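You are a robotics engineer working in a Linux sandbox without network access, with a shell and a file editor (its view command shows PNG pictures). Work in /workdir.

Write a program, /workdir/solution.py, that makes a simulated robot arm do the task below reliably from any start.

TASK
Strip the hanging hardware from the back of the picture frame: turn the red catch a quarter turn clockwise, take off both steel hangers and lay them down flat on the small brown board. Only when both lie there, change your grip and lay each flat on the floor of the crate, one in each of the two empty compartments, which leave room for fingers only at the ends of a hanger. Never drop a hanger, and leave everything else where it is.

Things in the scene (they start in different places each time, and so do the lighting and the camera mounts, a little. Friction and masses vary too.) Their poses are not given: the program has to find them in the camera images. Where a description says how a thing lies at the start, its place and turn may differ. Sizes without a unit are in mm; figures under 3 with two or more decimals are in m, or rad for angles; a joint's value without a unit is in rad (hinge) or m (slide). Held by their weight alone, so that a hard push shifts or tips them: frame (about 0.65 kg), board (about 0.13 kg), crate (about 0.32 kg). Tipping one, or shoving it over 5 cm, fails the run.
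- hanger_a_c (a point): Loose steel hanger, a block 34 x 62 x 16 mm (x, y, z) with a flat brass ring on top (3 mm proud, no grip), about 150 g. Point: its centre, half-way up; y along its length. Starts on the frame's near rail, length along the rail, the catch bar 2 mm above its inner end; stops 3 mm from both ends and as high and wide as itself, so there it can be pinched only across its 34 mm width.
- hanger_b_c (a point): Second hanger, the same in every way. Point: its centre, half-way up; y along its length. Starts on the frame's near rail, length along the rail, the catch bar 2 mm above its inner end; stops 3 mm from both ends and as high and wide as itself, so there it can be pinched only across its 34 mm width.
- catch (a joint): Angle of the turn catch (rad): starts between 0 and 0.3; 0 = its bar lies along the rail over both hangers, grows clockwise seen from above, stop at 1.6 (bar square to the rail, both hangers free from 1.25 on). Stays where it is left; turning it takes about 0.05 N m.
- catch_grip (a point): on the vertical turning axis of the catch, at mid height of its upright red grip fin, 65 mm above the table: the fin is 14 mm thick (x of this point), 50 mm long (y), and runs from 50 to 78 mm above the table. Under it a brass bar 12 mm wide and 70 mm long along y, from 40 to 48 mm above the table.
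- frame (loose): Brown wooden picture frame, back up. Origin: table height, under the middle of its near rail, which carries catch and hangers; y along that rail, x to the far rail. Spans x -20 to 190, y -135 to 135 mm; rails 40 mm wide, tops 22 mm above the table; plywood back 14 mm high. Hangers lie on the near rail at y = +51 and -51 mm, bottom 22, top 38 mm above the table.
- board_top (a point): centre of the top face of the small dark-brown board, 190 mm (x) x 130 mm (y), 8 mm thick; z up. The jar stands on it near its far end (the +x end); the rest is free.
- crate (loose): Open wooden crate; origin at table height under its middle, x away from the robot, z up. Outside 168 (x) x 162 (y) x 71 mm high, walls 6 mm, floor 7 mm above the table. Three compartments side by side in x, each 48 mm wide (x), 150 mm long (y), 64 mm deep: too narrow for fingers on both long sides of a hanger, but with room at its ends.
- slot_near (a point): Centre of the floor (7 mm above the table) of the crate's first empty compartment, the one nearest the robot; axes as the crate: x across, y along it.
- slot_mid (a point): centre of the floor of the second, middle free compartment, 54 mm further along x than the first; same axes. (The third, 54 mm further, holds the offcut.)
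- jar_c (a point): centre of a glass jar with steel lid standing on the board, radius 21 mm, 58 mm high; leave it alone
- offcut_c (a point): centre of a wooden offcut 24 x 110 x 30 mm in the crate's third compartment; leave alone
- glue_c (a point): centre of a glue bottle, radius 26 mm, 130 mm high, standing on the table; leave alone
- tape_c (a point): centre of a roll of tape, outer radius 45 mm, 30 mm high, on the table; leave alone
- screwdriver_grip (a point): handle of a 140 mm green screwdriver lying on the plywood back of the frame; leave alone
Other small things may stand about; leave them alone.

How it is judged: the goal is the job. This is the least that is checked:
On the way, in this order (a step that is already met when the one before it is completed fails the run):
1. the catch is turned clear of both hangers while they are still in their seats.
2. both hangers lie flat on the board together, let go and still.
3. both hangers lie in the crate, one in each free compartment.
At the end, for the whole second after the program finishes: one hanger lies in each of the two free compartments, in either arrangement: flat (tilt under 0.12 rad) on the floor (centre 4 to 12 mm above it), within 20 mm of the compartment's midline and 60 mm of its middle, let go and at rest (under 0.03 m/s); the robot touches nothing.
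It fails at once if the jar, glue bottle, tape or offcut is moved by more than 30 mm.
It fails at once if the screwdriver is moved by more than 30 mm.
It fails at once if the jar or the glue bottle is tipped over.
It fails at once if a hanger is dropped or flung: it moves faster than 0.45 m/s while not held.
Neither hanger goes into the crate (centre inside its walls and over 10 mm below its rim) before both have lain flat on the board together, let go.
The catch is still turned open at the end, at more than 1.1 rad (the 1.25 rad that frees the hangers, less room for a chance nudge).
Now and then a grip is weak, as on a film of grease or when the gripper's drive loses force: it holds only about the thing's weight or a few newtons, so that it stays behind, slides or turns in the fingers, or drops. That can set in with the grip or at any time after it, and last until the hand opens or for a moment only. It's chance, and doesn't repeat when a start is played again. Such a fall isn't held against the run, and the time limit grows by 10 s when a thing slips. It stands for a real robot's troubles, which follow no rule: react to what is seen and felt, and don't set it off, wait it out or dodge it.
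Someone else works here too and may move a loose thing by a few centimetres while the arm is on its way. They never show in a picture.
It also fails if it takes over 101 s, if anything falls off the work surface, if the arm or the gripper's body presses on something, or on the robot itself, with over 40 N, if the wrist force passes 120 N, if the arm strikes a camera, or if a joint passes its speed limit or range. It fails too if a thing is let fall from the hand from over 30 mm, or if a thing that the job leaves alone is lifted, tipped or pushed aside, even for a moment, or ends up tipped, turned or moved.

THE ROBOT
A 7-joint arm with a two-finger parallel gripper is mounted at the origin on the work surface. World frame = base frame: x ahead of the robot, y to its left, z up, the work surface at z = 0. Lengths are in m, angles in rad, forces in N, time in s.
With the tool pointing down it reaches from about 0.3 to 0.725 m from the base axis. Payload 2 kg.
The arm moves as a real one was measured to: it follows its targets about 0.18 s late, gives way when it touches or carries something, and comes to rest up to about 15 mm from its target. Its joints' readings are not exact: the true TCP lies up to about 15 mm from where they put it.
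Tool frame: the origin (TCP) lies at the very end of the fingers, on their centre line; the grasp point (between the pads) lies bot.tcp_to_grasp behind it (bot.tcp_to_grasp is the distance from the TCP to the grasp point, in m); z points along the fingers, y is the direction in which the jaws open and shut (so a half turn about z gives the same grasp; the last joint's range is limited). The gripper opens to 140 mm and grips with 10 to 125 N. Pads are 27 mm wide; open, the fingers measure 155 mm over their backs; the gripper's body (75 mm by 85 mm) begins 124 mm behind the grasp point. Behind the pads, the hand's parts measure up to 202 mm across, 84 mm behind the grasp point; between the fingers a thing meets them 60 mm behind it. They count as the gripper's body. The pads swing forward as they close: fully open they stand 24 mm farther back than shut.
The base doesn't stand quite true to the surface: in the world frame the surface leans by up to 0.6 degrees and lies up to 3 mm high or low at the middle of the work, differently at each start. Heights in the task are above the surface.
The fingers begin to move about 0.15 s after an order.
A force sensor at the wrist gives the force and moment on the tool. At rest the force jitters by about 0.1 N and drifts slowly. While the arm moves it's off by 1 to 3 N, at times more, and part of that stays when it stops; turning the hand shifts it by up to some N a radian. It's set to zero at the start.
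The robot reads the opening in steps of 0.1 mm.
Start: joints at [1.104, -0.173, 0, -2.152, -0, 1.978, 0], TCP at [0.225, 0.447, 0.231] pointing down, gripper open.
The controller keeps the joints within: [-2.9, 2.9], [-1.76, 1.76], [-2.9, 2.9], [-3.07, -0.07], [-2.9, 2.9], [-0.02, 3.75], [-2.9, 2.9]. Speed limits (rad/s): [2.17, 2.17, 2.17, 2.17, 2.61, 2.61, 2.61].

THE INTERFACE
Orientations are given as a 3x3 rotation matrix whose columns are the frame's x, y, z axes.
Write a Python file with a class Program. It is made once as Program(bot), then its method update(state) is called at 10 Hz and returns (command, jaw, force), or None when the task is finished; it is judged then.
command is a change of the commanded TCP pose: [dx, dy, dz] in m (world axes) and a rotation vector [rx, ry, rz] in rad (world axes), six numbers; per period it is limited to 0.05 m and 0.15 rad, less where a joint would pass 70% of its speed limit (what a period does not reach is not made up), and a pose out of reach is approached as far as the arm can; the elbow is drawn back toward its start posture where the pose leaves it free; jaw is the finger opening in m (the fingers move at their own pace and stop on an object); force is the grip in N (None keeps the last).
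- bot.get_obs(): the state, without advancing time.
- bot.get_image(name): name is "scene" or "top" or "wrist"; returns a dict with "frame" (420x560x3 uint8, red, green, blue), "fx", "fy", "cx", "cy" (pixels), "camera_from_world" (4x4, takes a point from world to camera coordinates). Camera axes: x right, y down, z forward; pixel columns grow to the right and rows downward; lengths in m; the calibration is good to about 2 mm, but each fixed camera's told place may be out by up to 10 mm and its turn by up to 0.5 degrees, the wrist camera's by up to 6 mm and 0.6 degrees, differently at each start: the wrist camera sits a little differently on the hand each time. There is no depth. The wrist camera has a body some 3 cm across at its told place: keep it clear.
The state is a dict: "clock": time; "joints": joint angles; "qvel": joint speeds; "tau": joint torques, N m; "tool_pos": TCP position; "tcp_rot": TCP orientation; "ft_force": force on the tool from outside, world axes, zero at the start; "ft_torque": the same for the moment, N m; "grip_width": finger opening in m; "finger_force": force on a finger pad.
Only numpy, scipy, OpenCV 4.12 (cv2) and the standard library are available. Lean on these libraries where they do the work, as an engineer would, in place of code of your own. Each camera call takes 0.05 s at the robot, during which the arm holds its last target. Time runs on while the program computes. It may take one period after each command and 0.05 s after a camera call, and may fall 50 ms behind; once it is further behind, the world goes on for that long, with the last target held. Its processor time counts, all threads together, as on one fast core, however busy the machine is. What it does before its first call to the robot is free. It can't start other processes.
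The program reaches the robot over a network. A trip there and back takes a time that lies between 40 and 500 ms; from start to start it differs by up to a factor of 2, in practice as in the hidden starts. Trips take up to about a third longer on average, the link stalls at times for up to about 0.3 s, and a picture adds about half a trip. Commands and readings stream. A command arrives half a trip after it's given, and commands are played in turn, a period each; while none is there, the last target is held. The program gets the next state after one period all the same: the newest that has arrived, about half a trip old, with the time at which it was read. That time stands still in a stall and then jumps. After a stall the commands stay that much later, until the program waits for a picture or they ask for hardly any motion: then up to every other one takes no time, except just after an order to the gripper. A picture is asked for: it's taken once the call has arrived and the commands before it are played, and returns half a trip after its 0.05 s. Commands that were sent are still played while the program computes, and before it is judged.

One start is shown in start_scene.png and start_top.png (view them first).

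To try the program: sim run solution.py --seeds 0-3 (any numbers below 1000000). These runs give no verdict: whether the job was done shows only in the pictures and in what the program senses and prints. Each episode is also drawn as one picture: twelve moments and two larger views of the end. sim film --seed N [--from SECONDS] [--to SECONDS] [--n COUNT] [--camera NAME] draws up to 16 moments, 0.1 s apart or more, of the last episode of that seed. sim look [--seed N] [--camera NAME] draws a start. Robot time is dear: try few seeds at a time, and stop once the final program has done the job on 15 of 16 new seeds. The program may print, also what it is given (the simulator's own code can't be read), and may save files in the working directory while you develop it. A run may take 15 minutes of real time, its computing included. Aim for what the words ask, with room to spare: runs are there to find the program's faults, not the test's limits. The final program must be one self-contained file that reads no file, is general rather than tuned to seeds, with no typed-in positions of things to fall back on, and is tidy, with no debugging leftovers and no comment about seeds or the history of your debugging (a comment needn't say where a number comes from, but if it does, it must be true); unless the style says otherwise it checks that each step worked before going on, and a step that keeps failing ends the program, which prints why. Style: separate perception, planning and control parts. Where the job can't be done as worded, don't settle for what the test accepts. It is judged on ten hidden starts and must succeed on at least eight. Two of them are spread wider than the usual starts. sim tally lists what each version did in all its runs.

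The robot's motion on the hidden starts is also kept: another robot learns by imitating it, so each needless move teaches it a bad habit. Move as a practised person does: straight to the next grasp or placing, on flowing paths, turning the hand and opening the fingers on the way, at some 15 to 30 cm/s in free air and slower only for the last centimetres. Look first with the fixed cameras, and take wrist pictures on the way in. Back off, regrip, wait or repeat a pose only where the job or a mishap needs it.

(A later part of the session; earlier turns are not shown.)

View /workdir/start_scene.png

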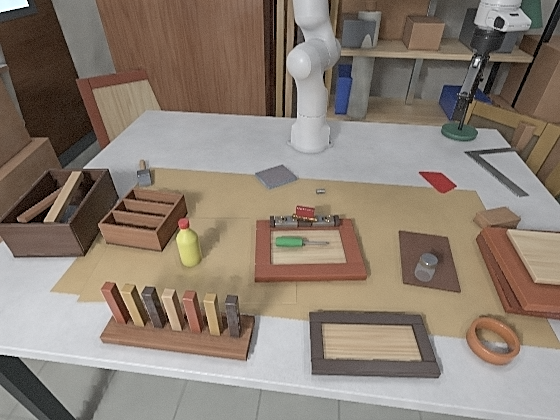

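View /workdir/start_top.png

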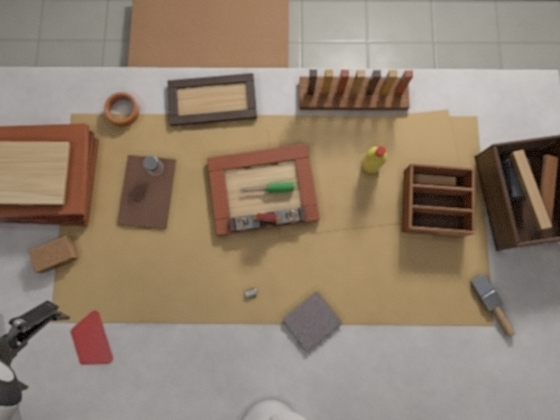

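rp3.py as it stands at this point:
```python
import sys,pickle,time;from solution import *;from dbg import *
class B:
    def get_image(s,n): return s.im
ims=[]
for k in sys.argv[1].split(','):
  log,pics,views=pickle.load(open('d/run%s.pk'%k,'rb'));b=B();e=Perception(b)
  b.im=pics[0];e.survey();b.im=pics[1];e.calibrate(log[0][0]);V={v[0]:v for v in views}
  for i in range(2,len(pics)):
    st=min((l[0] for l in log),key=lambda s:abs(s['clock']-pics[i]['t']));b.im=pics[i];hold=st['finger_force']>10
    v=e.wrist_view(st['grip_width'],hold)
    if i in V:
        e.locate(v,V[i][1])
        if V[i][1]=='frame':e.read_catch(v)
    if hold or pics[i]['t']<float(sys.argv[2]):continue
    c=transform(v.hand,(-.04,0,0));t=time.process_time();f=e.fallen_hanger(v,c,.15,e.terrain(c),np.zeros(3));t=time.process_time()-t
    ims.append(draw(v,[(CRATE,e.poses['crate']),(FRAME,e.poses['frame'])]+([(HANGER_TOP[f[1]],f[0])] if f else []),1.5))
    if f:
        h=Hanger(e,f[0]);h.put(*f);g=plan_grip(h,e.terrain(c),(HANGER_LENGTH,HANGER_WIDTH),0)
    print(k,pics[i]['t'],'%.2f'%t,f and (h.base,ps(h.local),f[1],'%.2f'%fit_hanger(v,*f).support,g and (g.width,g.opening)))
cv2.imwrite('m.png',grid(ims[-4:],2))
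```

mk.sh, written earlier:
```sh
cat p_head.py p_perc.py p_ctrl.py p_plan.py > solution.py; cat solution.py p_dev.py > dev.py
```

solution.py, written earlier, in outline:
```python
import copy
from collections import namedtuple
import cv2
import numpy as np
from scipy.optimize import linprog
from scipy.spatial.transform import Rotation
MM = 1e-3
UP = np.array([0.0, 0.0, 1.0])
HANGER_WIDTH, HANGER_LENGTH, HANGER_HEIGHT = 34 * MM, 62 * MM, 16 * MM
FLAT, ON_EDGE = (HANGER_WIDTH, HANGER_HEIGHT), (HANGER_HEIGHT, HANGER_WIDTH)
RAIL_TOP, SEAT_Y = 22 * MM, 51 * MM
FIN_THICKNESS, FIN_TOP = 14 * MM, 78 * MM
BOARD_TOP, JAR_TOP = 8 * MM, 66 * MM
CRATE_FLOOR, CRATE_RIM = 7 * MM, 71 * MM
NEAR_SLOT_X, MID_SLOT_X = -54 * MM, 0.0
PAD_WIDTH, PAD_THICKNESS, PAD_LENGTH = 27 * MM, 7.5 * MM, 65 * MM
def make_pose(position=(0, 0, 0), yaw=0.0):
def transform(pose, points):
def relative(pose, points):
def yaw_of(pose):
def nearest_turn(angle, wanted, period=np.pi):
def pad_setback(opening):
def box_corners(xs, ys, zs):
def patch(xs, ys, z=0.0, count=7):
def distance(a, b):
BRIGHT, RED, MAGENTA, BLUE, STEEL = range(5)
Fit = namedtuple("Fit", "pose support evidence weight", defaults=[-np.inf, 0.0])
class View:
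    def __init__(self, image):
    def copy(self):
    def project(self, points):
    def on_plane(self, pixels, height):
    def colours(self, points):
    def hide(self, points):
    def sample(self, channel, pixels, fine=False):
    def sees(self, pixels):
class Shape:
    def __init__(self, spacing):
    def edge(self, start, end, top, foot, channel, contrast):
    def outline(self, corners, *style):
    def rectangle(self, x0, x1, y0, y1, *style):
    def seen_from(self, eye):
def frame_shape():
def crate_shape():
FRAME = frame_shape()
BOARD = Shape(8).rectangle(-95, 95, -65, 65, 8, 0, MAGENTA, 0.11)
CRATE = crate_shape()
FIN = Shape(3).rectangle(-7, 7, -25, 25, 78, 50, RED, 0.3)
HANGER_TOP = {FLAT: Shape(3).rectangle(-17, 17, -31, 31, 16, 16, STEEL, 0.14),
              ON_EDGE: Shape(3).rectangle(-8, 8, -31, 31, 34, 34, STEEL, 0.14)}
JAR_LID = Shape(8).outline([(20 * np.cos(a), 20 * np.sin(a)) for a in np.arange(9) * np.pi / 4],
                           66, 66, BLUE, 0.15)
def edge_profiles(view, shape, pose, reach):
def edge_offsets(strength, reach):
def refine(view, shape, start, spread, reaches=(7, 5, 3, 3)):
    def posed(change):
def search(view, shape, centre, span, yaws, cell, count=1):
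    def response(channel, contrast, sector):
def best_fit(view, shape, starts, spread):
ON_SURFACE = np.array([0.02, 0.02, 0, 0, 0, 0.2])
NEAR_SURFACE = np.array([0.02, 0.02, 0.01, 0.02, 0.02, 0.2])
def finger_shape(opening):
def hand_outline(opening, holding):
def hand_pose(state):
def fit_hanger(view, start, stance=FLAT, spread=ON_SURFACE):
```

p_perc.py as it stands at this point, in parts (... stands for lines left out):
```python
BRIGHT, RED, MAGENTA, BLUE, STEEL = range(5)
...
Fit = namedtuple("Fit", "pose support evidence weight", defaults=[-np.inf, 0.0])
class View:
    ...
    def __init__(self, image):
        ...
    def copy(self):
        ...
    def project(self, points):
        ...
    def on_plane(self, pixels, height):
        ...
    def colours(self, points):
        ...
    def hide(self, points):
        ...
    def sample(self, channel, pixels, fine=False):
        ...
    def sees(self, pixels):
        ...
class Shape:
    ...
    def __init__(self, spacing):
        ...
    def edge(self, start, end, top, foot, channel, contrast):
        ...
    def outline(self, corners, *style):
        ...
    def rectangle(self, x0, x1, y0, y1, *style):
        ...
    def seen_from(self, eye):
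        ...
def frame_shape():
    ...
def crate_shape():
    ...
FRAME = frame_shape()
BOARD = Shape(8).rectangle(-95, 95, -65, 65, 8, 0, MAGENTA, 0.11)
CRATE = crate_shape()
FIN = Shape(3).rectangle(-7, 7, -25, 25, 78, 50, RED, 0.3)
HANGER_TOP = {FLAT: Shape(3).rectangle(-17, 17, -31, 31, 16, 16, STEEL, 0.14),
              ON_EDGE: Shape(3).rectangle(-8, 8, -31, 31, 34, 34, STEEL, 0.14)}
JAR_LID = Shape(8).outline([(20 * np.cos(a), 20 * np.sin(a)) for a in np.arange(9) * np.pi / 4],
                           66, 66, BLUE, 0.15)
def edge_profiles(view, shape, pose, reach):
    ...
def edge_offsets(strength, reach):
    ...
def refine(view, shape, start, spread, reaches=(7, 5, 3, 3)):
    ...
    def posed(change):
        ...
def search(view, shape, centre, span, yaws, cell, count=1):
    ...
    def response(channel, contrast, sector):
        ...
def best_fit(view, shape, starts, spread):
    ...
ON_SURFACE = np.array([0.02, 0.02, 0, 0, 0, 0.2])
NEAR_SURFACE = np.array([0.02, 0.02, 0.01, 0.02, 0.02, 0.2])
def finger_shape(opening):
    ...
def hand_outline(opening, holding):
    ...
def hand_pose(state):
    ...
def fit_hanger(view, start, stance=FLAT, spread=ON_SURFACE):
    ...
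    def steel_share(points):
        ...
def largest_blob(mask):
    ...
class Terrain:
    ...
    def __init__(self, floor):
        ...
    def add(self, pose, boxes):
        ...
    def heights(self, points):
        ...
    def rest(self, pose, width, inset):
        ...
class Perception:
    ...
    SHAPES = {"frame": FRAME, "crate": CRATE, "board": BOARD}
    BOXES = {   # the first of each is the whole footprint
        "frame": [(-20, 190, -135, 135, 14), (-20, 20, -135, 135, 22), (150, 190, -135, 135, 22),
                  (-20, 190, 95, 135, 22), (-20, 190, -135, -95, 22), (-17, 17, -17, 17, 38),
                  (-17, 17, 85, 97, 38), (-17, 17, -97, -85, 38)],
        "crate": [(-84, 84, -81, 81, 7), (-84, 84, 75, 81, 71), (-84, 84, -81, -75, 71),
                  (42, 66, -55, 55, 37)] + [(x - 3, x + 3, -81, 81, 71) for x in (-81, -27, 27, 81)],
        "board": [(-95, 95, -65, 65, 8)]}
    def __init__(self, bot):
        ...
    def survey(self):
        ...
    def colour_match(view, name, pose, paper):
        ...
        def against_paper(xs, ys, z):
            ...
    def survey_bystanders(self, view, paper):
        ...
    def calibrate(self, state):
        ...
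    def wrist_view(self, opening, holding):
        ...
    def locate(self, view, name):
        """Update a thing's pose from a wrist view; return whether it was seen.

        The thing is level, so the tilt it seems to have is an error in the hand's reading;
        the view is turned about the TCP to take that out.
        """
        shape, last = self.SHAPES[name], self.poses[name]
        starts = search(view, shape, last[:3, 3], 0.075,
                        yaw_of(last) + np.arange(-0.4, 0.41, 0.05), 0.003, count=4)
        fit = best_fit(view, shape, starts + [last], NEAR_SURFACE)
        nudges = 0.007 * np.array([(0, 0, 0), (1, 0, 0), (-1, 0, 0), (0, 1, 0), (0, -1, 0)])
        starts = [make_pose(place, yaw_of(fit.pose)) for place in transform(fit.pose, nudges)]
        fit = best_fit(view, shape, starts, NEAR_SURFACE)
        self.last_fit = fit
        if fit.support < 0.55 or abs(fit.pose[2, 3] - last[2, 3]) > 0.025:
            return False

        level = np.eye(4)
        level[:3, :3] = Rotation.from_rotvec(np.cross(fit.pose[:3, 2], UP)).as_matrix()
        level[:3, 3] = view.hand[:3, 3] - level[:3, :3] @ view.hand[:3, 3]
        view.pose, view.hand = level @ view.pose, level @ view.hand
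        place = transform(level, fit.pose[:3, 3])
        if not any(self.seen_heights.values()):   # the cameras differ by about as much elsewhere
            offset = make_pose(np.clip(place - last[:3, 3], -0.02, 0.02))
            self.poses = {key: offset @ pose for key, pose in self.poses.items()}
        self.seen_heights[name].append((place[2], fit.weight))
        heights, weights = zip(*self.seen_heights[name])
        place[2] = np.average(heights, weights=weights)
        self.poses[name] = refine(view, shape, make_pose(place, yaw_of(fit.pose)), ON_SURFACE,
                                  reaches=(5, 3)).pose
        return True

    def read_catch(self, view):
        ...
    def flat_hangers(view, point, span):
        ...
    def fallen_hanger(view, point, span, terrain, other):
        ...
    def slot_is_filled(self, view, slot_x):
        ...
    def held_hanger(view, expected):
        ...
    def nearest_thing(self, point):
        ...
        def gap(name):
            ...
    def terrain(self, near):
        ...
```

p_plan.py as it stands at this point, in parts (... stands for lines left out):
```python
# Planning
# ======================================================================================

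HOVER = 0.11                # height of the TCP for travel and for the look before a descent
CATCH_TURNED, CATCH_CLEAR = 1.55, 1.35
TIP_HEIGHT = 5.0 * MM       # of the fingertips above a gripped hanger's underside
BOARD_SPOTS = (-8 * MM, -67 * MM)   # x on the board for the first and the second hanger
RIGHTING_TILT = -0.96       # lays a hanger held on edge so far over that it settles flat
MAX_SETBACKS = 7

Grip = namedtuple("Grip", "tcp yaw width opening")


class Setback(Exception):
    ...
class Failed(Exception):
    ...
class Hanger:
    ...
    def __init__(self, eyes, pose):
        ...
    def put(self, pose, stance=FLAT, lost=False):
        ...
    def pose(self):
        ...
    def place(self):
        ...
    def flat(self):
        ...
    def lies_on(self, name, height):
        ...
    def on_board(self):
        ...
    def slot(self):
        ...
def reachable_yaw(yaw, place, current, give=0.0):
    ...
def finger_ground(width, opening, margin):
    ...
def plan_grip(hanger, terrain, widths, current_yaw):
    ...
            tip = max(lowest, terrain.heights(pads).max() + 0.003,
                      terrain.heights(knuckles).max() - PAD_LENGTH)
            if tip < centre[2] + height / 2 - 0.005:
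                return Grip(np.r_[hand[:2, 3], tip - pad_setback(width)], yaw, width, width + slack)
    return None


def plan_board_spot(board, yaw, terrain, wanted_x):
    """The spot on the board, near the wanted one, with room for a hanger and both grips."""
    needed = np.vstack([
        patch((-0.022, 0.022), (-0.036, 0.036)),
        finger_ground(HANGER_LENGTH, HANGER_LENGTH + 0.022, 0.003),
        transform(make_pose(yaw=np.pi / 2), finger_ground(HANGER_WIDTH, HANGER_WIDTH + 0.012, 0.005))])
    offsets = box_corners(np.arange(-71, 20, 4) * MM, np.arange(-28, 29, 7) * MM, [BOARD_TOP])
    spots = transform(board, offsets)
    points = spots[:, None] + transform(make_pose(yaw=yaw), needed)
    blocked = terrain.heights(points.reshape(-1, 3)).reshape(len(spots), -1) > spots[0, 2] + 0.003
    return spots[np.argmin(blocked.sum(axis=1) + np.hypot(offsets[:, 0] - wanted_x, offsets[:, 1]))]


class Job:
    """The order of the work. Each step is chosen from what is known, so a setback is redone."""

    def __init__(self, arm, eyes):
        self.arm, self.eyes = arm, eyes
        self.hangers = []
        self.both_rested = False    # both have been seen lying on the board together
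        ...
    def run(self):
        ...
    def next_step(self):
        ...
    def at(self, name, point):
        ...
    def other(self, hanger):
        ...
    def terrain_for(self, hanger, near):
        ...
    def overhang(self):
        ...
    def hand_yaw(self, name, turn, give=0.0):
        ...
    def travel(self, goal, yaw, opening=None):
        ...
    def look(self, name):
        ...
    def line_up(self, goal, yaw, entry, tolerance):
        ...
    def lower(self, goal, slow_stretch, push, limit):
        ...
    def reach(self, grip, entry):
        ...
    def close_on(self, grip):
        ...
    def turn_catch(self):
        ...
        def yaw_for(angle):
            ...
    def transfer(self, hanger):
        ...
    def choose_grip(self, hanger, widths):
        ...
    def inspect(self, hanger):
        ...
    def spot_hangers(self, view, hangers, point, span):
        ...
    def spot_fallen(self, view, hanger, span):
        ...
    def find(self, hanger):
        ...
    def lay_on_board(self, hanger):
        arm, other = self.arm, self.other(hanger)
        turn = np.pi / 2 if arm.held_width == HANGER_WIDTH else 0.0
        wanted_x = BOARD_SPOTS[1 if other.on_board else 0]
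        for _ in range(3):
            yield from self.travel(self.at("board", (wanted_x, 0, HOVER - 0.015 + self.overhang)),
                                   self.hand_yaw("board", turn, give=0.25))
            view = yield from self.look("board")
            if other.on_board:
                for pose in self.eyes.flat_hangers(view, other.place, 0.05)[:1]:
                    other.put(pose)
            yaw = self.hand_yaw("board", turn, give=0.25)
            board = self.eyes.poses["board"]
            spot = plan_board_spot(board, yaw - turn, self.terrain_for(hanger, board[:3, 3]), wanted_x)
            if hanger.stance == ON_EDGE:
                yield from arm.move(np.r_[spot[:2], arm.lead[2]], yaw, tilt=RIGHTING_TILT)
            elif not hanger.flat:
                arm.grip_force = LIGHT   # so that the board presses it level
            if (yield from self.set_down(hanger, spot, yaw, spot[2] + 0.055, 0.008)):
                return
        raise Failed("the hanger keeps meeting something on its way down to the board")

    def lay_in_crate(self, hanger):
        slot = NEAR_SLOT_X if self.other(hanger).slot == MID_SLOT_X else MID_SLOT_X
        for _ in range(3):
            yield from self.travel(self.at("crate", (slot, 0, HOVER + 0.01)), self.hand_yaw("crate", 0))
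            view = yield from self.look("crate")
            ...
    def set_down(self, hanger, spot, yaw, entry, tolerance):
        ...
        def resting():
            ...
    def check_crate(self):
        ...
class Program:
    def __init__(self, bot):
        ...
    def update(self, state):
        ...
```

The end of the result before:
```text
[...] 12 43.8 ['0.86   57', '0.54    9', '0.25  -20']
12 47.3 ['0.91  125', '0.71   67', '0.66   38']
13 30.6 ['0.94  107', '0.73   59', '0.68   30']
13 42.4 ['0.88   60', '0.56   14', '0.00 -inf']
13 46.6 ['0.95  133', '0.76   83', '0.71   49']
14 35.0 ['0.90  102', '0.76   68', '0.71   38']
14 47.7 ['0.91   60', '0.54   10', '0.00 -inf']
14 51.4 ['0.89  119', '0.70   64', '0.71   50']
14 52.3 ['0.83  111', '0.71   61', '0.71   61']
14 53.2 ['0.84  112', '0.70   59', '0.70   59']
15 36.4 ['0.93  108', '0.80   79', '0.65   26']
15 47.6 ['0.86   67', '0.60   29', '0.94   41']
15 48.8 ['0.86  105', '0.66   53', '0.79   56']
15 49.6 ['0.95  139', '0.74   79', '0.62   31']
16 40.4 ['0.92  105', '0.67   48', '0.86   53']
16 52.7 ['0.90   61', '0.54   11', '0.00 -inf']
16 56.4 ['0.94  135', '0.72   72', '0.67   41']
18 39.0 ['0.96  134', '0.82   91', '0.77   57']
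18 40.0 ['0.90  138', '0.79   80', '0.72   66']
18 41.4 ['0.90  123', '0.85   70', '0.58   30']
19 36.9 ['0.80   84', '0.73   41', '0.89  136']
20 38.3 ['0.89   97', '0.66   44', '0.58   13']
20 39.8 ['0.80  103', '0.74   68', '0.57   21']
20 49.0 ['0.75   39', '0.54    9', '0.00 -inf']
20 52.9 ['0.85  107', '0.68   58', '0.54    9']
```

```bash
cd /workdir; python3 - <<'E'
s=open('p_perc.py').read()
a=s.index("        fit = best_fit(view, shape, starts + [last], NEAR_SURFACE)");b=s.index("        self.last_fit = fit")
s=s[:a]+'''        fit = best_fit(view, shape, starts + [last], NEAR_SURFACE)
        # Walls and dividers look alike: try again a wall, or a compartment, further on.
        shifts = [(0, 0), (7, 0), (-7, 0), (0, 7), (0, -7)] + [(54, 0), (-54, 0)] * (name == "crate")
        level = make_pose(fit.pose[:3, 3], yaw_of(fit.pose))
        fit = best_fit(view, shape, [level @ make_pose((x * MM, y * MM, 0)) for x, y in shifts],
                       NEAR_SURFACE)
'''+s[b:]
open('p_perc.py','w').write(s)
s=open('p_plan.py').read()
s=s.replace("RIGHTING_TILT = -0.96 ","RIGHTING_TILT = 0.8   ")
a=s.index("def plan_board_spot");b=s.index("class Job:")
s=s[:a]+'''def room_to_lay(turn):
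    """Ground, in the hand's frame, that a hanger and both grips on it need."""
    by_ends = finger_ground(HANGER_LENGTH, HANGER_LENGTH + 0.022, 0.003)
    by_sides = finger_ground(HANGER_WIDTH, HANGER_WIDTH + 0.012, 0.005)
    room = [patch((-0.022, 0.022), (-0.036, 0.036)), by_ends,
            transform(make_pose(yaw=np.pi / 2), by_sides)]
    return transform(make_pose(yaw=-turn), np.vstack(room))


def room_to_right():
    """The underside of the tilted hand, and the ground that the hanger settles on."""
    room = patch((-0.02, 0.1), (-0.052, 0.052), count=13)
    room[:, 2] = np.where(room[:, 0] > 0.03, room[:, 0] / np.tan(RIGHTING_TILT) - 0.01, 0)
    return room


def plan_board_spot(board, wanted_x, yaws, room, terrain):
    """The spot on the board, near the wanted one, and the hand's yaw that have the `room`."""
    offsets = box_corners(np.arange(-71, 20, 4) * MM, np.arange(-28, 29, 7) * MM, [BOARD_TOP])
    spots, costs = transform(board, offsets), []
    for yaw in yaws:
        points = (spots[:, None] + transform(make_pose(yaw=yaw), room)).reshape(-1, 3)
        blocked = (terrain.heights(points) > points[:, 2] + 0.003).reshape(len(spots), -1)
        costs.append(blocked.sum(axis=1) + np.hypot(offsets[:, 0] - wanted_x, offsets[:, 1]))
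    i, j = np.unravel_index(np.argmin(costs), (len(yaws), len(spots)))
    return spots[j], yaws[i]


'''+s[b:]
a=s.index('''            yaw = self.hand_yaw("board", turn, give=0.25)
            board =''');b=s.index("            if (yield from self.set_down(hanger, spot, yaw, spot[2] + 0.055")
s=s[:a]+'''            board = self.eyes.poses["board"]
            terrain = self.terrain_for(hanger, board[:3, 3])
            if hanger.stance == ON_EDGE:
                # The arm tilts the hand most freely sideways, toward the middle of the table.
                bearing = np.arctan2(board[1, 3], board[0, 3])
                yaws = bearing - np.copysign(np.pi / 2, bearing) + np.linspace(-0.5, 0.5, 5)
                spot, yaw = plan_board_spot(board, wanted_x, yaws, room_to_right(), terrain)
                yield from arm.move(np.r_[spot[:2], arm.lead[2]], yaw)
                yield from arm.move(arm.lead[:3], tilt=RIGHTING_TILT)
            else:
                yaws = [self.hand_yaw("board", turn, give=0.25)]
                spot, yaw = plan_board_spot(board, wanted_x, yaws, room_to_lay(turn), terrain)
                if not hanger.flat:
                    arm.grip_force = LIGHT   # so that the board presses it level
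'''+s[b:]
open('p_plan.py','w').write(s)
E
cat > p_inj.py <<'E'
import random
_U=Program.update
_J=Job.__init__;_JOB=[]
def _j(s,*a): _J(s,*a);_JOB.append(s)
Job.__init__=_j
def _u(s,st):
    r=_U(s,st)
    if not hasattr(s,'plan'):
        s.rnd=random.Random(int.from_bytes(os.urandom(4),'little'));s.plan=[('crate',s.rnd.uniform(.14,.22)) for i in range(2)];s.k=0
    if r is None: return r
    j=_JOB[0]
    if s.k: s.k-=1;return r[0],s.w,r[2]
    if s.arm.held_width and s.plan and j.both_rested and st['tool_pos'][2]>.09 and s.arm.lead[2]>.1 and distance(s.arm.lead,j.eyes.poses['crate'][:3,3])<.12:
        n,d=s.plan[0]
        if .1<abs(relative(j.eyes.poses[n],st['tool_pos'])[1])<d:
            s.plan.pop(0);s.k=2;s.w=s.arm.held_width+.002;print('INJECT',n,np.round(st['tool_pos']*1e3));return r[0],s.w,r[2]
    return r
Program.update=_u
E
sh mk.sh; python3 rp3.py 17,19 28.5 | cut -c1-150;  sim run inj.py --seeds 10-13 | grep -v "^ *0.0 \|locate" | awk '/^seed/{p=0;print} /INJECT/{p=1} p||/peaks|Setb|Poor|Stop|No pro/'
```

```text
17 29.5083 0.08 None
17 30.8 0.08 None
19 30.7167 0.18 ('frame', '[ -42.1  -67.0  -0.0 |   0.0   0.0 -177.1]', (0.034, 0.016), '0.83', (0.062, 0.08399999999999999))
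19 31.8917 0.12 ('frame', '[ -40.0  -60.2   0.0 |   0.0   0.0 -177.5]', (0.034, 0.016), '0.69', (0.062, 0.08399999999999999))
19 36.8833 0.19 ('crate', '[  10.0   -1.5   7.0 |   0.0  -0.0    6.6]', (0.016, 0.034), '0.88', (0.062, 0.08399999999999999))
19 38.3417 0.09 None
19 39.3333 0.11 ('crate', '[  13.8   -0.8   7.0 |   0.0  -0.0    6.6]', (0.016, 0.034), '0.67', None)
19 40.6833 0.15 ('crate', '[  11.0   -4.1   7.0 |   0.0   0.0    5.1]', (0.016, 0.034), '0.69', (0.062, 0.08399999999999999))
seed 10: ran (53.35 s, 0.24 s of it while the program computed)
  peaks (forces smoothed over 0.04 s; joint_speed as a share of its limit): {'wrist_N': 9.31, 'joint_speed': 0.49}
     31.0 INJECT crate [413. -77. 129.]
     31.3 INJECT crate [ 414. -159.  126.]
     32.0     hanger crate [  9.7  50.6 122.6] yaw -0.20 tilt 0.00 LOST 
     32.0 Setback: the hanger slipped from the fingers
     33.0     hanger crate [13.8 68.4 71. ] yaw 0.04 tilt 0.00  
     34.1     hanger crate [13.5 68.5 71. ] yaw 0.04 tilt 0.00  
     35.9   gripped [-0.4 -0.7 -1.3] 60.3 catch 1.58
     39.0     hanger crate [-0.6  0.2  7. ] yaw 0.03 tilt 0.00  
     39.4   set True [ 0.2 -0.2 -0.3] inhand [ 2.6  0.5 -0.4]
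     42.6     hanger board [-1.9 -0.2  8. ] yaw 0.00 tilt 0.00  
     44.7   gripped [ 1.6 -0.3 -0.6] 60.6 catch 1.58
     49.8     hanger crate [-54.6  -0.8   7. ] yaw -0.01 tilt 0.00  
     50.2   set True [ 1.2 -1.6 -1. ] inhand [-1.7 -0.2 -1. ]
     51.7 Done: both hangers lie flat in the crate.
     51.7 saved run 22
seed 11: ran (50.48 s, 0.53 s of it while the program computed)
  peaks (forces smoothed over 0.04 s; joint_speed as a share of its limit): {'wrist_N': 10.97, 'joint_speed': 0.47}
     30.1 INJECT crate [396. -99. 121.]
     30.7     hanger crate [ -4.4  64.7 124.8] yaw 0.01 tilt 0.00 LOST 
     30.7 Setback: the hanger slipped from the fingers
     31.4     hanger crate [0.6 5.8 7. ] yaw -0.08 tilt 0.00  
     34.2     hanger board [-4.4  0.4  8. ] yaw 0.00 tilt 0.00  
     36.2   gripped [1.4 1.5 1.9] 60.1 catch 1.56
     38.7 INJECT crate [387. -84. 126.]
     39.3     hanger crate [-42.5  87.5 121.7] yaw 0.00 tilt 0.00 LOST 
     39.3 Setback: the hanger slipped from the fingers
     40.0     hanger frame [-8.280e+01 -1.753e+02 -1.000e-01] yaw 0.53 tilt 0.00  
     41.5     hanger frame [-7.83e+01 -1.76e+02 -1.00e-01] yaw 0.55 tilt 0.00  
     43.5   gripped [1.  1.  0.9] 60.1 catch 1.56
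     47.0     hanger crate [-53.3  -0.3   7. ] yaw 0.00 tilt 0.00  
     47.4   set True [ 1.2 -0.4  0.7] inhand [ 2.9  0.3 -3.6]
     48.9 Done: both hangers lie flat in the crate.
     48.9 saved run 21
seed 12: ran (62.84 s, 0.25 s of it while the program computed)
  peaks (forces smoothed over 0.04 s; joint_speed as a share of its limit): {'wrist_N': 7.75, 'joint_speed': 0.46}
     29.0 INJECT crate [553. -63. 130.]
     29.3 INJECT crate [ 562. -144.  128.]
     30.1     hanger crate [  9.3  76.7 122.9] yaw -0.15 tilt 0.00 LOST 
     30.1 Setback: the hanger slipped from the fingers
     31.1     hanger frame [  44.9 -177.5    1.9] yaw 0.46 tilt 0.00  
     33.0     hanger frame [  46.5 -176.4    1.9] yaw 0.46 tilt 0.00  
     35.0   gripped [ 0.8  0.  -0.4] 32.0 catch 1.54
     37.8     hanger board [-3.  1.  8.] yaw 0.01 tilt 0.00  
     39.5     hanger board [-65.9   0.9   8. ] yaw 0.00 tilt 0.00  
     39.8   set True [1.5 0.9 0.9] inhand [-0.3  0.  -4. ]
     42.0     hanger board [-64.8   3.3   8. ] yaw -0.02 tilt 0.00  
     43.6   gripped [2.4 1.2 0.7] 60.2 catch 1.54
     48.7     hanger crate [0.1 0.4 7. ] yaw 0.00 tilt 0.00  
     49.1   set True [ 1.  -0.1 -0.6] inhand [-2.7 -0.4 -2.3]
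     52.3     hanger board [-2.2  0.4  8. ] yaw 0.01 tilt 0.00  
     54.4   gripped [ 2.3 -0.5  1.4] 60.2 catch 1.54
     59.5     hanger crate [-54.5   1.4   7. ] yaw 0.02 tilt 0.00  
     59.8   set True [ 0.1  1.4 -2.8] inhand [-0.9  1.7 -3.1]
     61.3 Done: both hangers lie flat in the crate.
     61.3 saved run 23
seed 13: ran (68.53 s, 0.62 s of it while the program computed)
  peaks (forces smoothed over 0.04 s; joint_speed as a share of its limit): {'wrist_N': 12.75, 'joint_speed': 0.53}
     31.5 INJECT crate [363. 114. 129.]
     32.2     hanger crate [ -9.8 -70.2 122.4] yaw -0.01 tilt 0.00 LOST 
     32.2 Setback: the hanger slipped from the fingers
     32.9     hanger crate [-4.2 -3.9  7. ] yaw 0.06 tilt 0.00  EDGE
     34.2     hanger crate [-4.5 -4.   7. ] yaw 0.07 tilt 0.00  EDGE
     36.2   gripped [-0.1  0.4 -0.8] 60.3 catch 1.53
     42.9     hanger board [-81.7  -2.8   8. ] yaw 0.38 tilt 0.00 LOST 
     43.3   set True [-11.1  -8.3   9.9] inhand [  0.    0.  -14.9]
     46.1     hanger board [-60.1   0.9   8. ] yaw 0.37 tilt 0.00  
     47.2     hanger board [-60.4   0.8   8. ] yaw 0.37 tilt 0.00  
     49.2   gripped [ 1.2 -2.4  1. ] 60.3 catch 1.53
     52.2 INJECT crate [371. 172. 127.]
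     53.0     hanger crate [ -5.2 -16.6 119.7] yaw -0.05 tilt 0.00 LOST 
     53.0 Setback: the hanger slipped from the fingers
     53.7     hanger crate [ -2.  -32.1   7. ] yaw 0.17 tilt 0.00  
     56.8     hanger board [-7.   2.3  8. ] yaw 0.01 tilt 0.00  
     58.8   gripped [ 1.1 -1.5  0.9] 60.2 catch 1.53
     64.6     hanger crate [-51.8   1.4   7. ] yaw -0.00 tilt 0.00  
     65.2   set True [ 2.2  1.5 -2.2] inhand [-1.1  0.  -2.6]
     66.7 Done: both hangers lie flat in the crate.
     66.7 saved run 24
seed 10 drawn, picture: /workdir/pics/film_30_10.png
seed 11 drawn, picture: /workdir/pics/film_30_11.png
seed 12 drawn, picture: /workdir/pics/film_30_12.png
seed 13 drawn, picture: /workdir/pics/film_30_13.png
```

```bash
cd /workdir; sim film --seed 13 --from 39 --to 46 --n 12; cat > jump.py <<'E'
import pickle,sys,numpy as np;from solution import yaw_of
for k in range(int(sys.argv[1]),int(sys.argv[2])+1):
    log,pics,views=pickle.load(open('d/run%s.pk'%k,'rb'));L={}
    import solution as S
    class B:
        def get_image(s,n): return pics[0]
    e=S.Perception(B());e.survey();o=[]
    for (i,name,pose,hand,p) in views:
        d=(p-(L[name] if name in L else e.poses[name]))[:2,3]*1e3
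        if name not in L or np.hypot(*d)>8:o.append('%s%s@%.0f %s'%(name,'' if name not in L else '!!',pics[i]['t'],d.round()))
        L[name]=p
    print(k,o)
E
python3 jump.py 10 24
```

```text
picture: /workdir/pics/part_1_13.png
10 ['frame@3 [-1. -8.]', 'board@13 [ -9. -12.]', 'crate@33 [-2. -7.]']
11 ['frame@3 [14. -9.]', 'board@14 [  9. -12.]', 'crate@31 [13. -3.]']
12 ['frame@3 [ 5. -0.]', 'board@13 [11.  4.]', 'crate@32 [-3. -4.]']
13 ['frame@3 [ 7. -6.]', 'board@13 [10. -2.]', 'crate@31 [  4. -11.]']
14 ['frame@3 [ 7. -6.]', 'board@14 [16. -1.]', 'crate@35 [ 0. -6.]']
15 ['frame@3 [ 8. -5.]', 'board@13 [11.  0.]', 'crate@36 [ 0. -9.]']
16 ['frame@3 [ 7. -2.]', 'board@16 [-0. -4.]', 'crate@40 [6. 1.]']
17 ['frame@3 [  8. -10.]', 'board@12 [ 10. -11.]']
18 ['frame@3 [ 8. -7.]', 'board@13 [10. -4.]', 'crate@39 [  3. -10.]']
19 ['frame@3 [20. -5.]', 'board@13 [22.  1.]', 'crate@37 [-42. -10.]']
20 ['frame@3 [ -2. -11.]', 'board@13 [-11. -14.]', 'crate@38 [-3. -8.]']
21 ['frame@3 [19. -5.]', 'board@13 [22.  0.]', 'crate@31 [14. -8.]']
22 ['frame@3 [ 8. -7.]', 'board@13 [10. -4.]', 'crate@32 [  3. -10.]']
23 ['frame@3 [  8. -10.]', 'board@12 [ 10. -10.]', 'crate@30 [  2. -20.]']
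24 ['frame@3 [  0. -11.]', 'board@13 [ -7. -14.]', 'crate@33 [  1. -12.]']
```

View /workdir/pics/part_1_13.png

```bash
cd /workdir; cat p_plan.py | sed -n '/^class Job/,$p'
```

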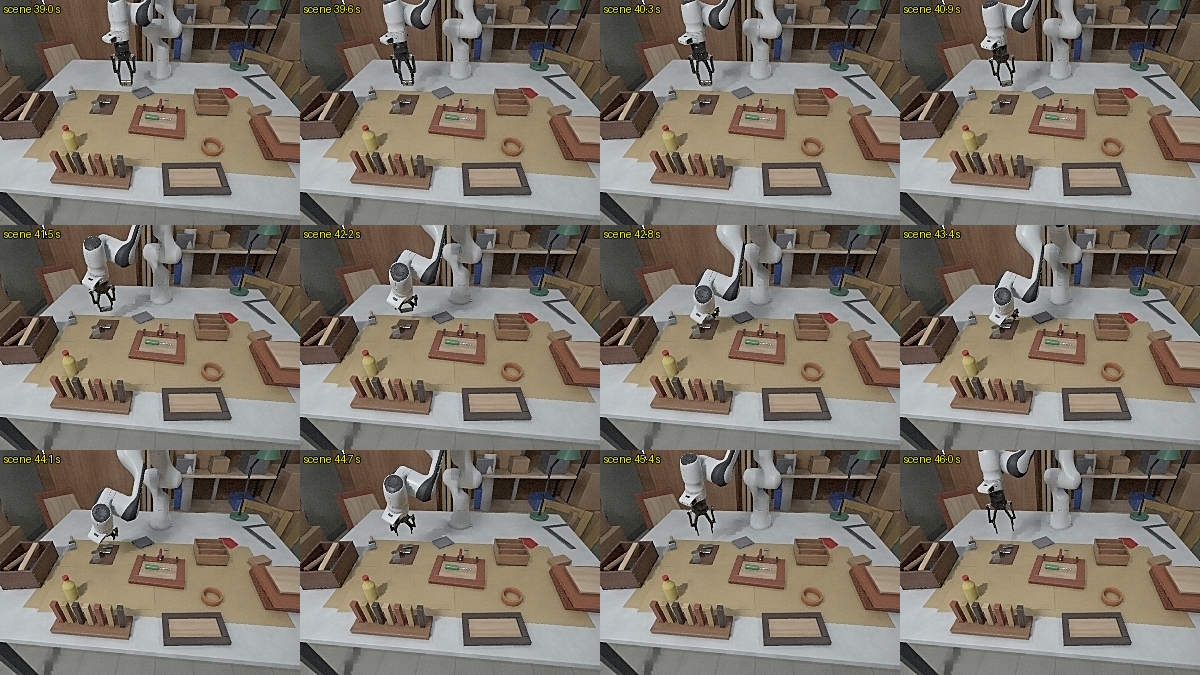

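```text
class Job:
    """The order of the work. Each step is chosen from what is known, so a setback is redone."""

    def __init__(self, arm, eyes):
        self.arm, self.eyes = arm, eyes
        self.hangers = []
        self.both_rested = False    # both have been seen lying on the board together
        self.in_hand = None         # pose of the held hanger in the hand's frame

    def run(self):
        missing = self.eyes.survey()
        if missing:
            raise Failed("the top camera does not show the " + " and the ".join(missing))
        if not self.eyes.calibrate(self.arm.state):
            raise Failed("the wrist camera does not show the fingertips")
        frame = self.eyes.poses["frame"]
        side = np.sign(relative(frame, self.eyes.poses["board"][:3, 3])[1])
        self.hangers = [Hanger(self.eyes, frame @ make_pose((0, y, RAIL_TOP)))
                        for y in (side * SEAT_Y, -side * SEAT_Y)]
        setbacks = 0
        while True:
            try:
                if (yield from self.next_step()):
                    return
            except Setback as reason:
                print(f"Setback: {reason}")
                setbacks += 1
                if setbacks > MAX_SETBACKS:
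                    raise Failed(f"too many setbacks, the last being: {reason}") from None

    def next_step(self):
        """Do one step; return True when the job is seen to be done."""
        first = self.hangers[0]
        lost = [hanger for hanger in self.hangers if hanger.lost]
        if self.both_rested:
            due = [h for h in self.hangers if h.slot is None or h.slot == self.other(h).slot]
        else:
            due = [h for h in self.hangers if not h.on_board] or self.hangers
        if lost:
            yield from self.find(lost[0])
        elif self.eyes.catch < CATCH_CLEAR:
            yield from self.turn_catch()
        elif due:
            nearest = min(due, key=lambda hanger: distance(hanger.place, self.arm.lead))
            yield from self.transfer(first if len(due) == 2 and first.base == "frame" else nearest)
        else:
            yield from self.check_crate()
            return True
        return False

    # ---- Knowledge

    def at(self, name, point):
        return transform(self.eyes.poses[name], point)

    def other(self, hanger):
        return self.hangers[hanger is self.hangers[0]]

    def terrain_for(self, hanger, near):
        terrain = self.eyes.terrain(near)
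        terrain.add(self.other(hanger).pose, [(-17, 17, -31, 31, 19)])
        return terrain

    @property
    def overhang(self):
        """How much farther than usual the held hanger hangs below the fingers."""
        return max(0.0, -self.in_hand[2, 3] - TIP_HEIGHT) if self.arm.held_width else 0.0

    def hand_yaw(self, name, turn, give=0.0):
        pose = self.eyes.poses[name]
        return reachable_yaw(yaw_of(pose) + turn, pose[:3, 3], self.arm.lead[3], give)

    # ---- Moves

    def travel(self, goal, yaw, opening=None):
        """Rise clear and go to a point in a flat arc, turning and opening the hand on the way."""
        arm = self.arm
        clear = min(goal[2], self.eyes.terrain(arm.lead[:3]).floor + HOVER + self.overhang)
        if arm.lead[2] < clear - 0.005:
            yield from arm.move(np.r_[arm.lead[:2], clear], speed=BRISK)
        if arm.lead[4]:
            yield from arm.move(arm.lead[:3], tilt=0.0)
        if opening:
            arm.jaw = opening
        start = arm.lead.copy()
        line = np.linspace(start[:3], goal, 30)
        rise = min(0.015, 0.05 * distance(start, goal))
        apex = (start[:3] + goal) / 2 + rise * UP
        if self.eyes.glue is not None:
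            passing = min(line[2:-2], key=lambda point: distance(point, self.eyes.glue))
            if distance(passing, self.eyes.glue) < 0.09:
                apex = np.r_[passing[:2], max(passing[2], 0.19)]
        share = distance(start, apex) / max(distance(start, goal), MM)
        yield from arm.move(apex, start[3] + share * (yaw - start[3]))
        if distance(apex, goal) > 0.1:   # brake over the last stretch, or the arm overshoots
            yield from arm.move(goal + capped(apex - goal, 0.04), yaw)
        yield from arm.move(goal, yaw, FAST if distance(arm.lead, goal) > 0.05 else 0.5 * FAST)
        yield from arm.finish_path()

    def look(self, name):
        """Take a wrist picture and locate a thing in it; step back for a wider one if need be."""
        arm = self.arm
        for attempt in range(3):
            if attempt:
                middle = self.at(name, (0.06 if name == "frame" else 0, 0, 0.11 + 0.06 * attempt))
                ahead = transform(make_pose(yaw=arm.lead[3]), (0.04, 0, 0))
                yield from self.travel(middle + ahead, arm.lead[3])
            view = self.eyes.wrist_view(arm.opening, bool(arm.held_width))
            if self.eyes.locate(view, name):
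                return view
        raise Failed(f"the wrist camera does not find the {name}")

    def line_up(self, goal, yaw, entry, tolerance):
        """Come down to the `entry` height over a goal, and make sure of being in line."""
        arm = self.arm
        yield from arm.move(np.r_[goal[:2], min(entry, arm.lead[2])], yaw, BRISK)
        yield from arm.wait(2.0, lambda: arm.arrived(tolerance, turn=0.12))

    def lower(self, goal, slow_stretch, push, limit):
        """Go straight down, slowly at the end. Return False if the hand meets something."""
        arm = self.arm
        for point, speed in ((goal + slow_stretch * UP, BRISK), (goal, SLOW)):
            if not (yield from arm.move(point, speed=speed, stop=lambda: push() > limit)):
                return False
        return True

    def reach(self, grip, entry):
        """Bring the open fingers around something."""
        arm = self.arm
        arm.jaw = grip.opening
        yield from self.line_up(grip.tcp, grip.yaw, entry, 0.4 * (grip.opening - grip.width))
        push = arm.feeler()
        if (yield from self.lower(grip.tcp, 0.016, push, 5)):
            yield from arm.wait(1.5, lambda: push() > 4 or arm.arrived(0.003, 0.003))
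        if push() > 4:
            arm.stay()
            if arm.position[2] > grip.tcp[2] + 0.006:
                raise Setback("the fingers met something on the way down")
            yield from arm.move(arm.lead[:3] + 0.006 * UP, speed=SLOW)
            yield from arm.wait(0.8, lambda: arm.arrived(0.003, 0.003))

    def close_on(self, grip):
        """Grip and check it. A weak grip is taken anew; one on a hanger's seat, higher up."""
        arm = self.arm
        for _ in range(3):
            firm = yield from arm.grip(grip.width)
            excess = arm.opening - grip.width
            if firm and -0.004 < excess < 0.002:
                return
            print(f"Poor grip: {arm.opening / MM:.1f} mm, {arm.state['finger_force']:.0f} N")
            yield from arm.release(grip.opening)
            if excess < -0.004:
                break
            if firm:
                yield from arm.move(arm.lead[:3] + 0.004 * UP, speed=SLOW)
                yield from arm.wait(0.8, lambda: arm.arrived(0.003, 0.002))
        raise Setback("the fingers got no proper grip")

    # ---- Steps

    def turn_catch(self):
        arm, eyes = self.arm, self.eyes
        opening = FIN_THICKNESS + 0.036

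        def yaw_for(angle):
            return yaw_of(eyes.poses["frame"]) + np.pi / 2 - angle

        yield from self.travel(self.at("frame", (0, 0, HOVER + 0.015)), yaw_for(eyes.catch), opening)
        view = yield from self.look("frame")
        if not eyes.read_catch(view):
            print("The catch is not clearly seen; the fingers will square it.")
        grip = Grip(self.at("frame", (0, 0, FIN_TOP - 0.02)), yaw_for(eyes.catch),
                    FIN_THICKNESS, opening)
        yield from self.reach(grip, grip.tcp[2] + 0.036)
        yield from self.close_on(grip)
        yield from arm.move(arm.lead[:3], yaw_for(CATCH_TURNED))
        yield from arm.wait(1.5, lambda: arm.arrived(np.inf, turn=0.1))
        yield from arm.release(opening)
        eyes.catch = CATCH_TURNED   # to be confirmed by the next look at the frame

    def transfer(self, hanger):
        """Take a hanger to the board or, by its ends once both have lain there, to the crate."""
        arm = self.arm
        by_ends = self.both_rested or all(h.on_board for h in self.hangers)
        widths = (HANGER_LENGTH, HANGER_WIDTH) if by_ends else (HANGER_WIDTH, HANGER_LENGTH)
        grip = self.choose_grip(hanger, widths)
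        turning_in_place = hanger.on_board and distance(arm.lead, grip.tcp) < 0.02
        height = self.eyes.poses[hanger.base][2, 3] + (0.075 if turning_in_place else HOVER)
        yield from self.travel(np.r_[grip.tcp[:2], max(height, grip.tcp[2] + 0.05)], grip.yaw,
                               grip.opening)
        yield from self.inspect(hanger)

        grip = self.choose_grip(hanger, widths)
        around = transform(make_pose(grip.tcp), patch((-0.055, 0.055), (-0.055, 0.055), count=23))
        tallest = self.terrain_for(hanger, grip.tcp).heights(around).max()
        yield from self.reach(grip, max(tallest, grip.tcp[2] + 0.02) + 0.016)
        yield from self.close_on(grip)
        self.in_hand = np.linalg.inv(hand_pose(arm.state)) @ hanger.pose
        self.in_hand[1, 3] = 0
        arm.held_width, arm.touching = grip.width, False
        try:
            yield from arm.move(arm.lead[:3] + 0.01 * UP, speed=0.1)
            if self.both_rested and hanger.flat and grip.width == HANGER_LENGTH:
                yield from self.lay_in_crate(hanger)
            else:
                yield from self.lay_on_board(hanger)
        except Slipped:
            arm.touching = False
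            if distance(arm.lead, arm.position) < 0.08:
                arm.stay(slice(0, 3))
            if np.linalg.norm(arm.landing - grip.tcp) > 0.06:
                hanger.put(make_pose(arm.landing), lost=True)
            raise Setback("the hanger slipped from the fingers") from None

    def choose_grip(self, hanger, widths):
        grip = plan_grip(hanger, self.terrain_for(hanger, hanger.place), widths, self.arm.lead[3])
        if grip is None:
            raise Failed(f"a hanger lies at the {hanger.base} with no room for the fingers")
        return grip

    def inspect(self, hanger):
        """The look before a grasp: update the hanger's pose and confirm the earlier steps."""
        eyes = self.eyes
        if eyes.nearest_thing(hanger.place)[1] > 0.02:
            view = eyes.wrist_view(self.arm.opening, False)
        else:
            view = yield from self.look(hanger.base)
            if hanger.base == "frame" and eyes.read_catch(view) and eyes.catch < CATCH_CLEAR:
                raise Setback(f"the catch stands at only {eyes.catch:.2f} rad")
        if not self.both_rested and all(h.on_board for h in self.hangers):
            self.spot_hangers(view, self.hangers, self.at("board", (-0.02, 0, BOARD_TOP)), 0.08)
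            self.both_rested = all(h.on_board for h in self.hangers)
            if not self.both_rested:
                raise Setback("the hangers do not both lie flat on the board")
        elif hanger.flat:
            self.spot_hangers(view, [hanger], hanger.place, 0.05)
        if not hanger.flat and not self.spot_fallen(view, hanger, 0.05):
            hanger.lost = True
            raise Setback("the hanger is not where it was")

    def spot_hangers(self, view, hangers, point, span):
        """Match flat hangers in a view to the known ones; those left over count as lost."""
        found = self.eyes.flat_hangers(view, point, span)
        if len(hangers) == 1:
            other = self.other(hangers[0]).place
            found = [pose for pose in found if distance(pose[:3, 3], other) > 0.02]
        waiting = list(hangers)
        while waiting and found:
            hanger, k = min(((h, k) for h in waiting for k in range(len(found))),
                            key=lambda pair: distance(pair[0].place, found[pair[1]][:3, 3]))
            hanger.put(found.pop(k))
            waiting.remove(hanger)
        for hanger in waiting:
            hanger.lost = True

    def spot_fallen(self, view, hanger, span):
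        found = self.eyes.fallen_hanger(view, hanger.place, span,
                                        self.terrain_for(hanger, hanger.place),
                                        self.other(hanger).place)
        if found:
            hanger.put(*found)
        return bool(found)

    def find(self, hanger):
        """Look for a hanger around the place where it was lost, from higher up if need be."""
        arm, eyes = self.arm, self.eyes
        name, gap = eyes.nearest_thing(hanger.place)
        yaw = self.hand_yaw("crate", 0) if name == "crate" and gap < 0.02 else arm.lead[3]
        for height, ahead, span in ((0.14, 0.04, 0.12), (0.22, 0.11, 0.2), (0.22, -0.03, 0.2)):
            spot = make_pose((*hanger.place[:2], eyes.poses[name][2, 3] + height), yaw)
            yield from self.travel(transform(spot, (ahead, 0, 0)), yaw, 0.085)
            view = eyes.wrist_view(arm.opening, False)
            if gap < 0.05 and eyes.locate(view, name) and name == "frame":
                eyes.read_catch(view)
            if self.spot_fallen(view, hanger, span):
                return
        raise Failed("a fallen hanger is not to be seen, or stands on end or leans steeply")

    def lay_on_board(self, hanger):
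        arm, other = self.arm, self.other(hanger)
        turn = np.pi / 2 if arm.held_width == HANGER_WIDTH else 0.0
        wanted_x = BOARD_SPOTS[1 if other.on_board else 0]
        for _ in range(3):
            yield from self.travel(self.at("board", (wanted_x, 0, HOVER - 0.015 + self.overhang)),
                                   self.hand_yaw("board", turn, give=0.25))
            view = yield from self.look("board")
            if other.on_board:
                for pose in self.eyes.flat_hangers(view, other.place, 0.05)[:1]:
                    other.put(pose)
            board = self.eyes.poses["board"]
            terrain = self.terrain_for(hanger, board[:3, 3])
            if hanger.stance == ON_EDGE:
                # The arm tilts the hand most freely sideways, toward the middle of the table.
                bearing = np.arctan2(board[1, 3], board[0, 3])
                yaws = bearing - np.copysign(np.pi / 2, bearing) + np.linspace(-0.5, 0.5, 5)
                spot, yaw = plan_board_spot(board, wanted_x, yaws, room_to_right(), terrain)
                yield from arm.move(np.r_[spot[:2], arm.lead[2]], yaw)
                yield from arm.move(arm.lead[:3], tilt=RIGHTING_TILT)
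            else:
                yaws = [self.hand_yaw("board", turn, give=0.25)]
                spot, yaw = plan_board_spot(board, wanted_x, yaws, room_to_lay(turn), terrain)
                if not hanger.flat:
                    arm.grip_force = LIGHT   # so that the board presses it level
            if (yield from self.set_down(hanger, spot, yaw, spot[2] + 0.055, 0.008)):
                return
        raise Failed("the hanger keeps meeting something on its way down to the board")

    def lay_in_crate(self, hanger):
        slot = NEAR_SLOT_X if self.other(hanger).slot == MID_SLOT_X else MID_SLOT_X
        for _ in range(3):
            yield from self.travel(self.at("crate", (slot, 0, HOVER + 0.01)), self.hand_yaw("crate", 0))
            view = yield from self.look("crate")
            self.in_hand = self.eyes.held_hanger(view, self.in_hand)
            spot = self.at("crate", (slot, 0, CRATE_FLOOR))
            entry = spot[2] + CRATE_RIM - CRATE_FLOOR + 0.028
            if (yield from self.set_down(hanger, spot, self.hand_yaw("crate", 0), entry, 0.0045)):
                return
        raise Failed("the hanger keeps meeting the crate on its way in")

    def set_down(self, hanger, spot, yaw, entry, tolerance):
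        """Lower the hanger onto a spot, and let go once it is felt to rest there.

        It may have slid down in the fingers, and so touch early. If it touches earlier than
        that explains, or not at all, it is kept and False is returned.
        """
        arm = self.arm
        (width, height), tilted = hanger.stance, hanger.stance == ON_EDGE
        corners = box_corners((-width / 2, width / 2), [0], (0, height))
        corners = hand_turn(yaw, arm.lead[4]).apply(corners + self.in_hand[:3, 3] * [1, 0, 1])
        goal = spot - np.r_[corners.mean(axis=0)[:2], corners[:, 2].min()]
        yield from self.line_up(goal, yaw, entry, tolerance)
        push = arm.feeler()
        needed = 3.0 if hanger.flat or tilted else 9.0

        def resting():
            return push() > (needed if arm.position[2] < goal[2] + 0.02 else needed + 3)

        if (yield from self.lower(goal - 0.008 * UP, 0.028, push, needed + 3)):
            if not (yield from arm.wait(0.9, resting)):
                yield from arm.move(goal - 0.03 * UP, speed=CREEP, stop=resting)
        landed = resting() and arm.position[2] < goal[2] + 0.017
        arm.stay()
        if not landed:
            print(f"No proper landing, {(arm.position[2] - goal[2]) / MM:.0f} mm above the spot")
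            return False
        arm.touching = True
        place = transform(hand_pose(arm.state), self.in_hand[:3, 3])
        hanger.put(make_pose((*place[:2], spot[2]), yaw + yaw_of(self.in_hand)), lost=tilted)
        yield from arm.release(arm.held_width + 0.012)
        return True

    def check_crate(self):
        """Withdraw to where both compartments show, and confirm the hangers in them."""
        yield from self.travel(self.at("crate", (0.01, 0, 0.15)), self.hand_yaw("crate", 0))
        view = yield from self.look("crate")
        for hanger in self.hangers:
            if not self.eyes.slot_is_filled(view, hanger.slot):
                hanger.lost = True
                raise Setback("a hanger is not seen in its compartment")


class Program:
    def __init__(self, bot):
        self.bot = bot
        self.arm = self.steps = None

    def update(self, state):
        if self.arm is None:
            self.arm = Arm(state)
            self.steps = Job(self.arm, Perception(self.bot)).run()
        self.arm.observe(state)
        try:
            return next(self.steps), self.arm.jaw, self.arm.grip_force
        except StopIteration:
            print("Done: both hangers lie flat in the crate.")
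        except Failed as reason:
            print(f"Stopped: {reason}.")
        return None
```

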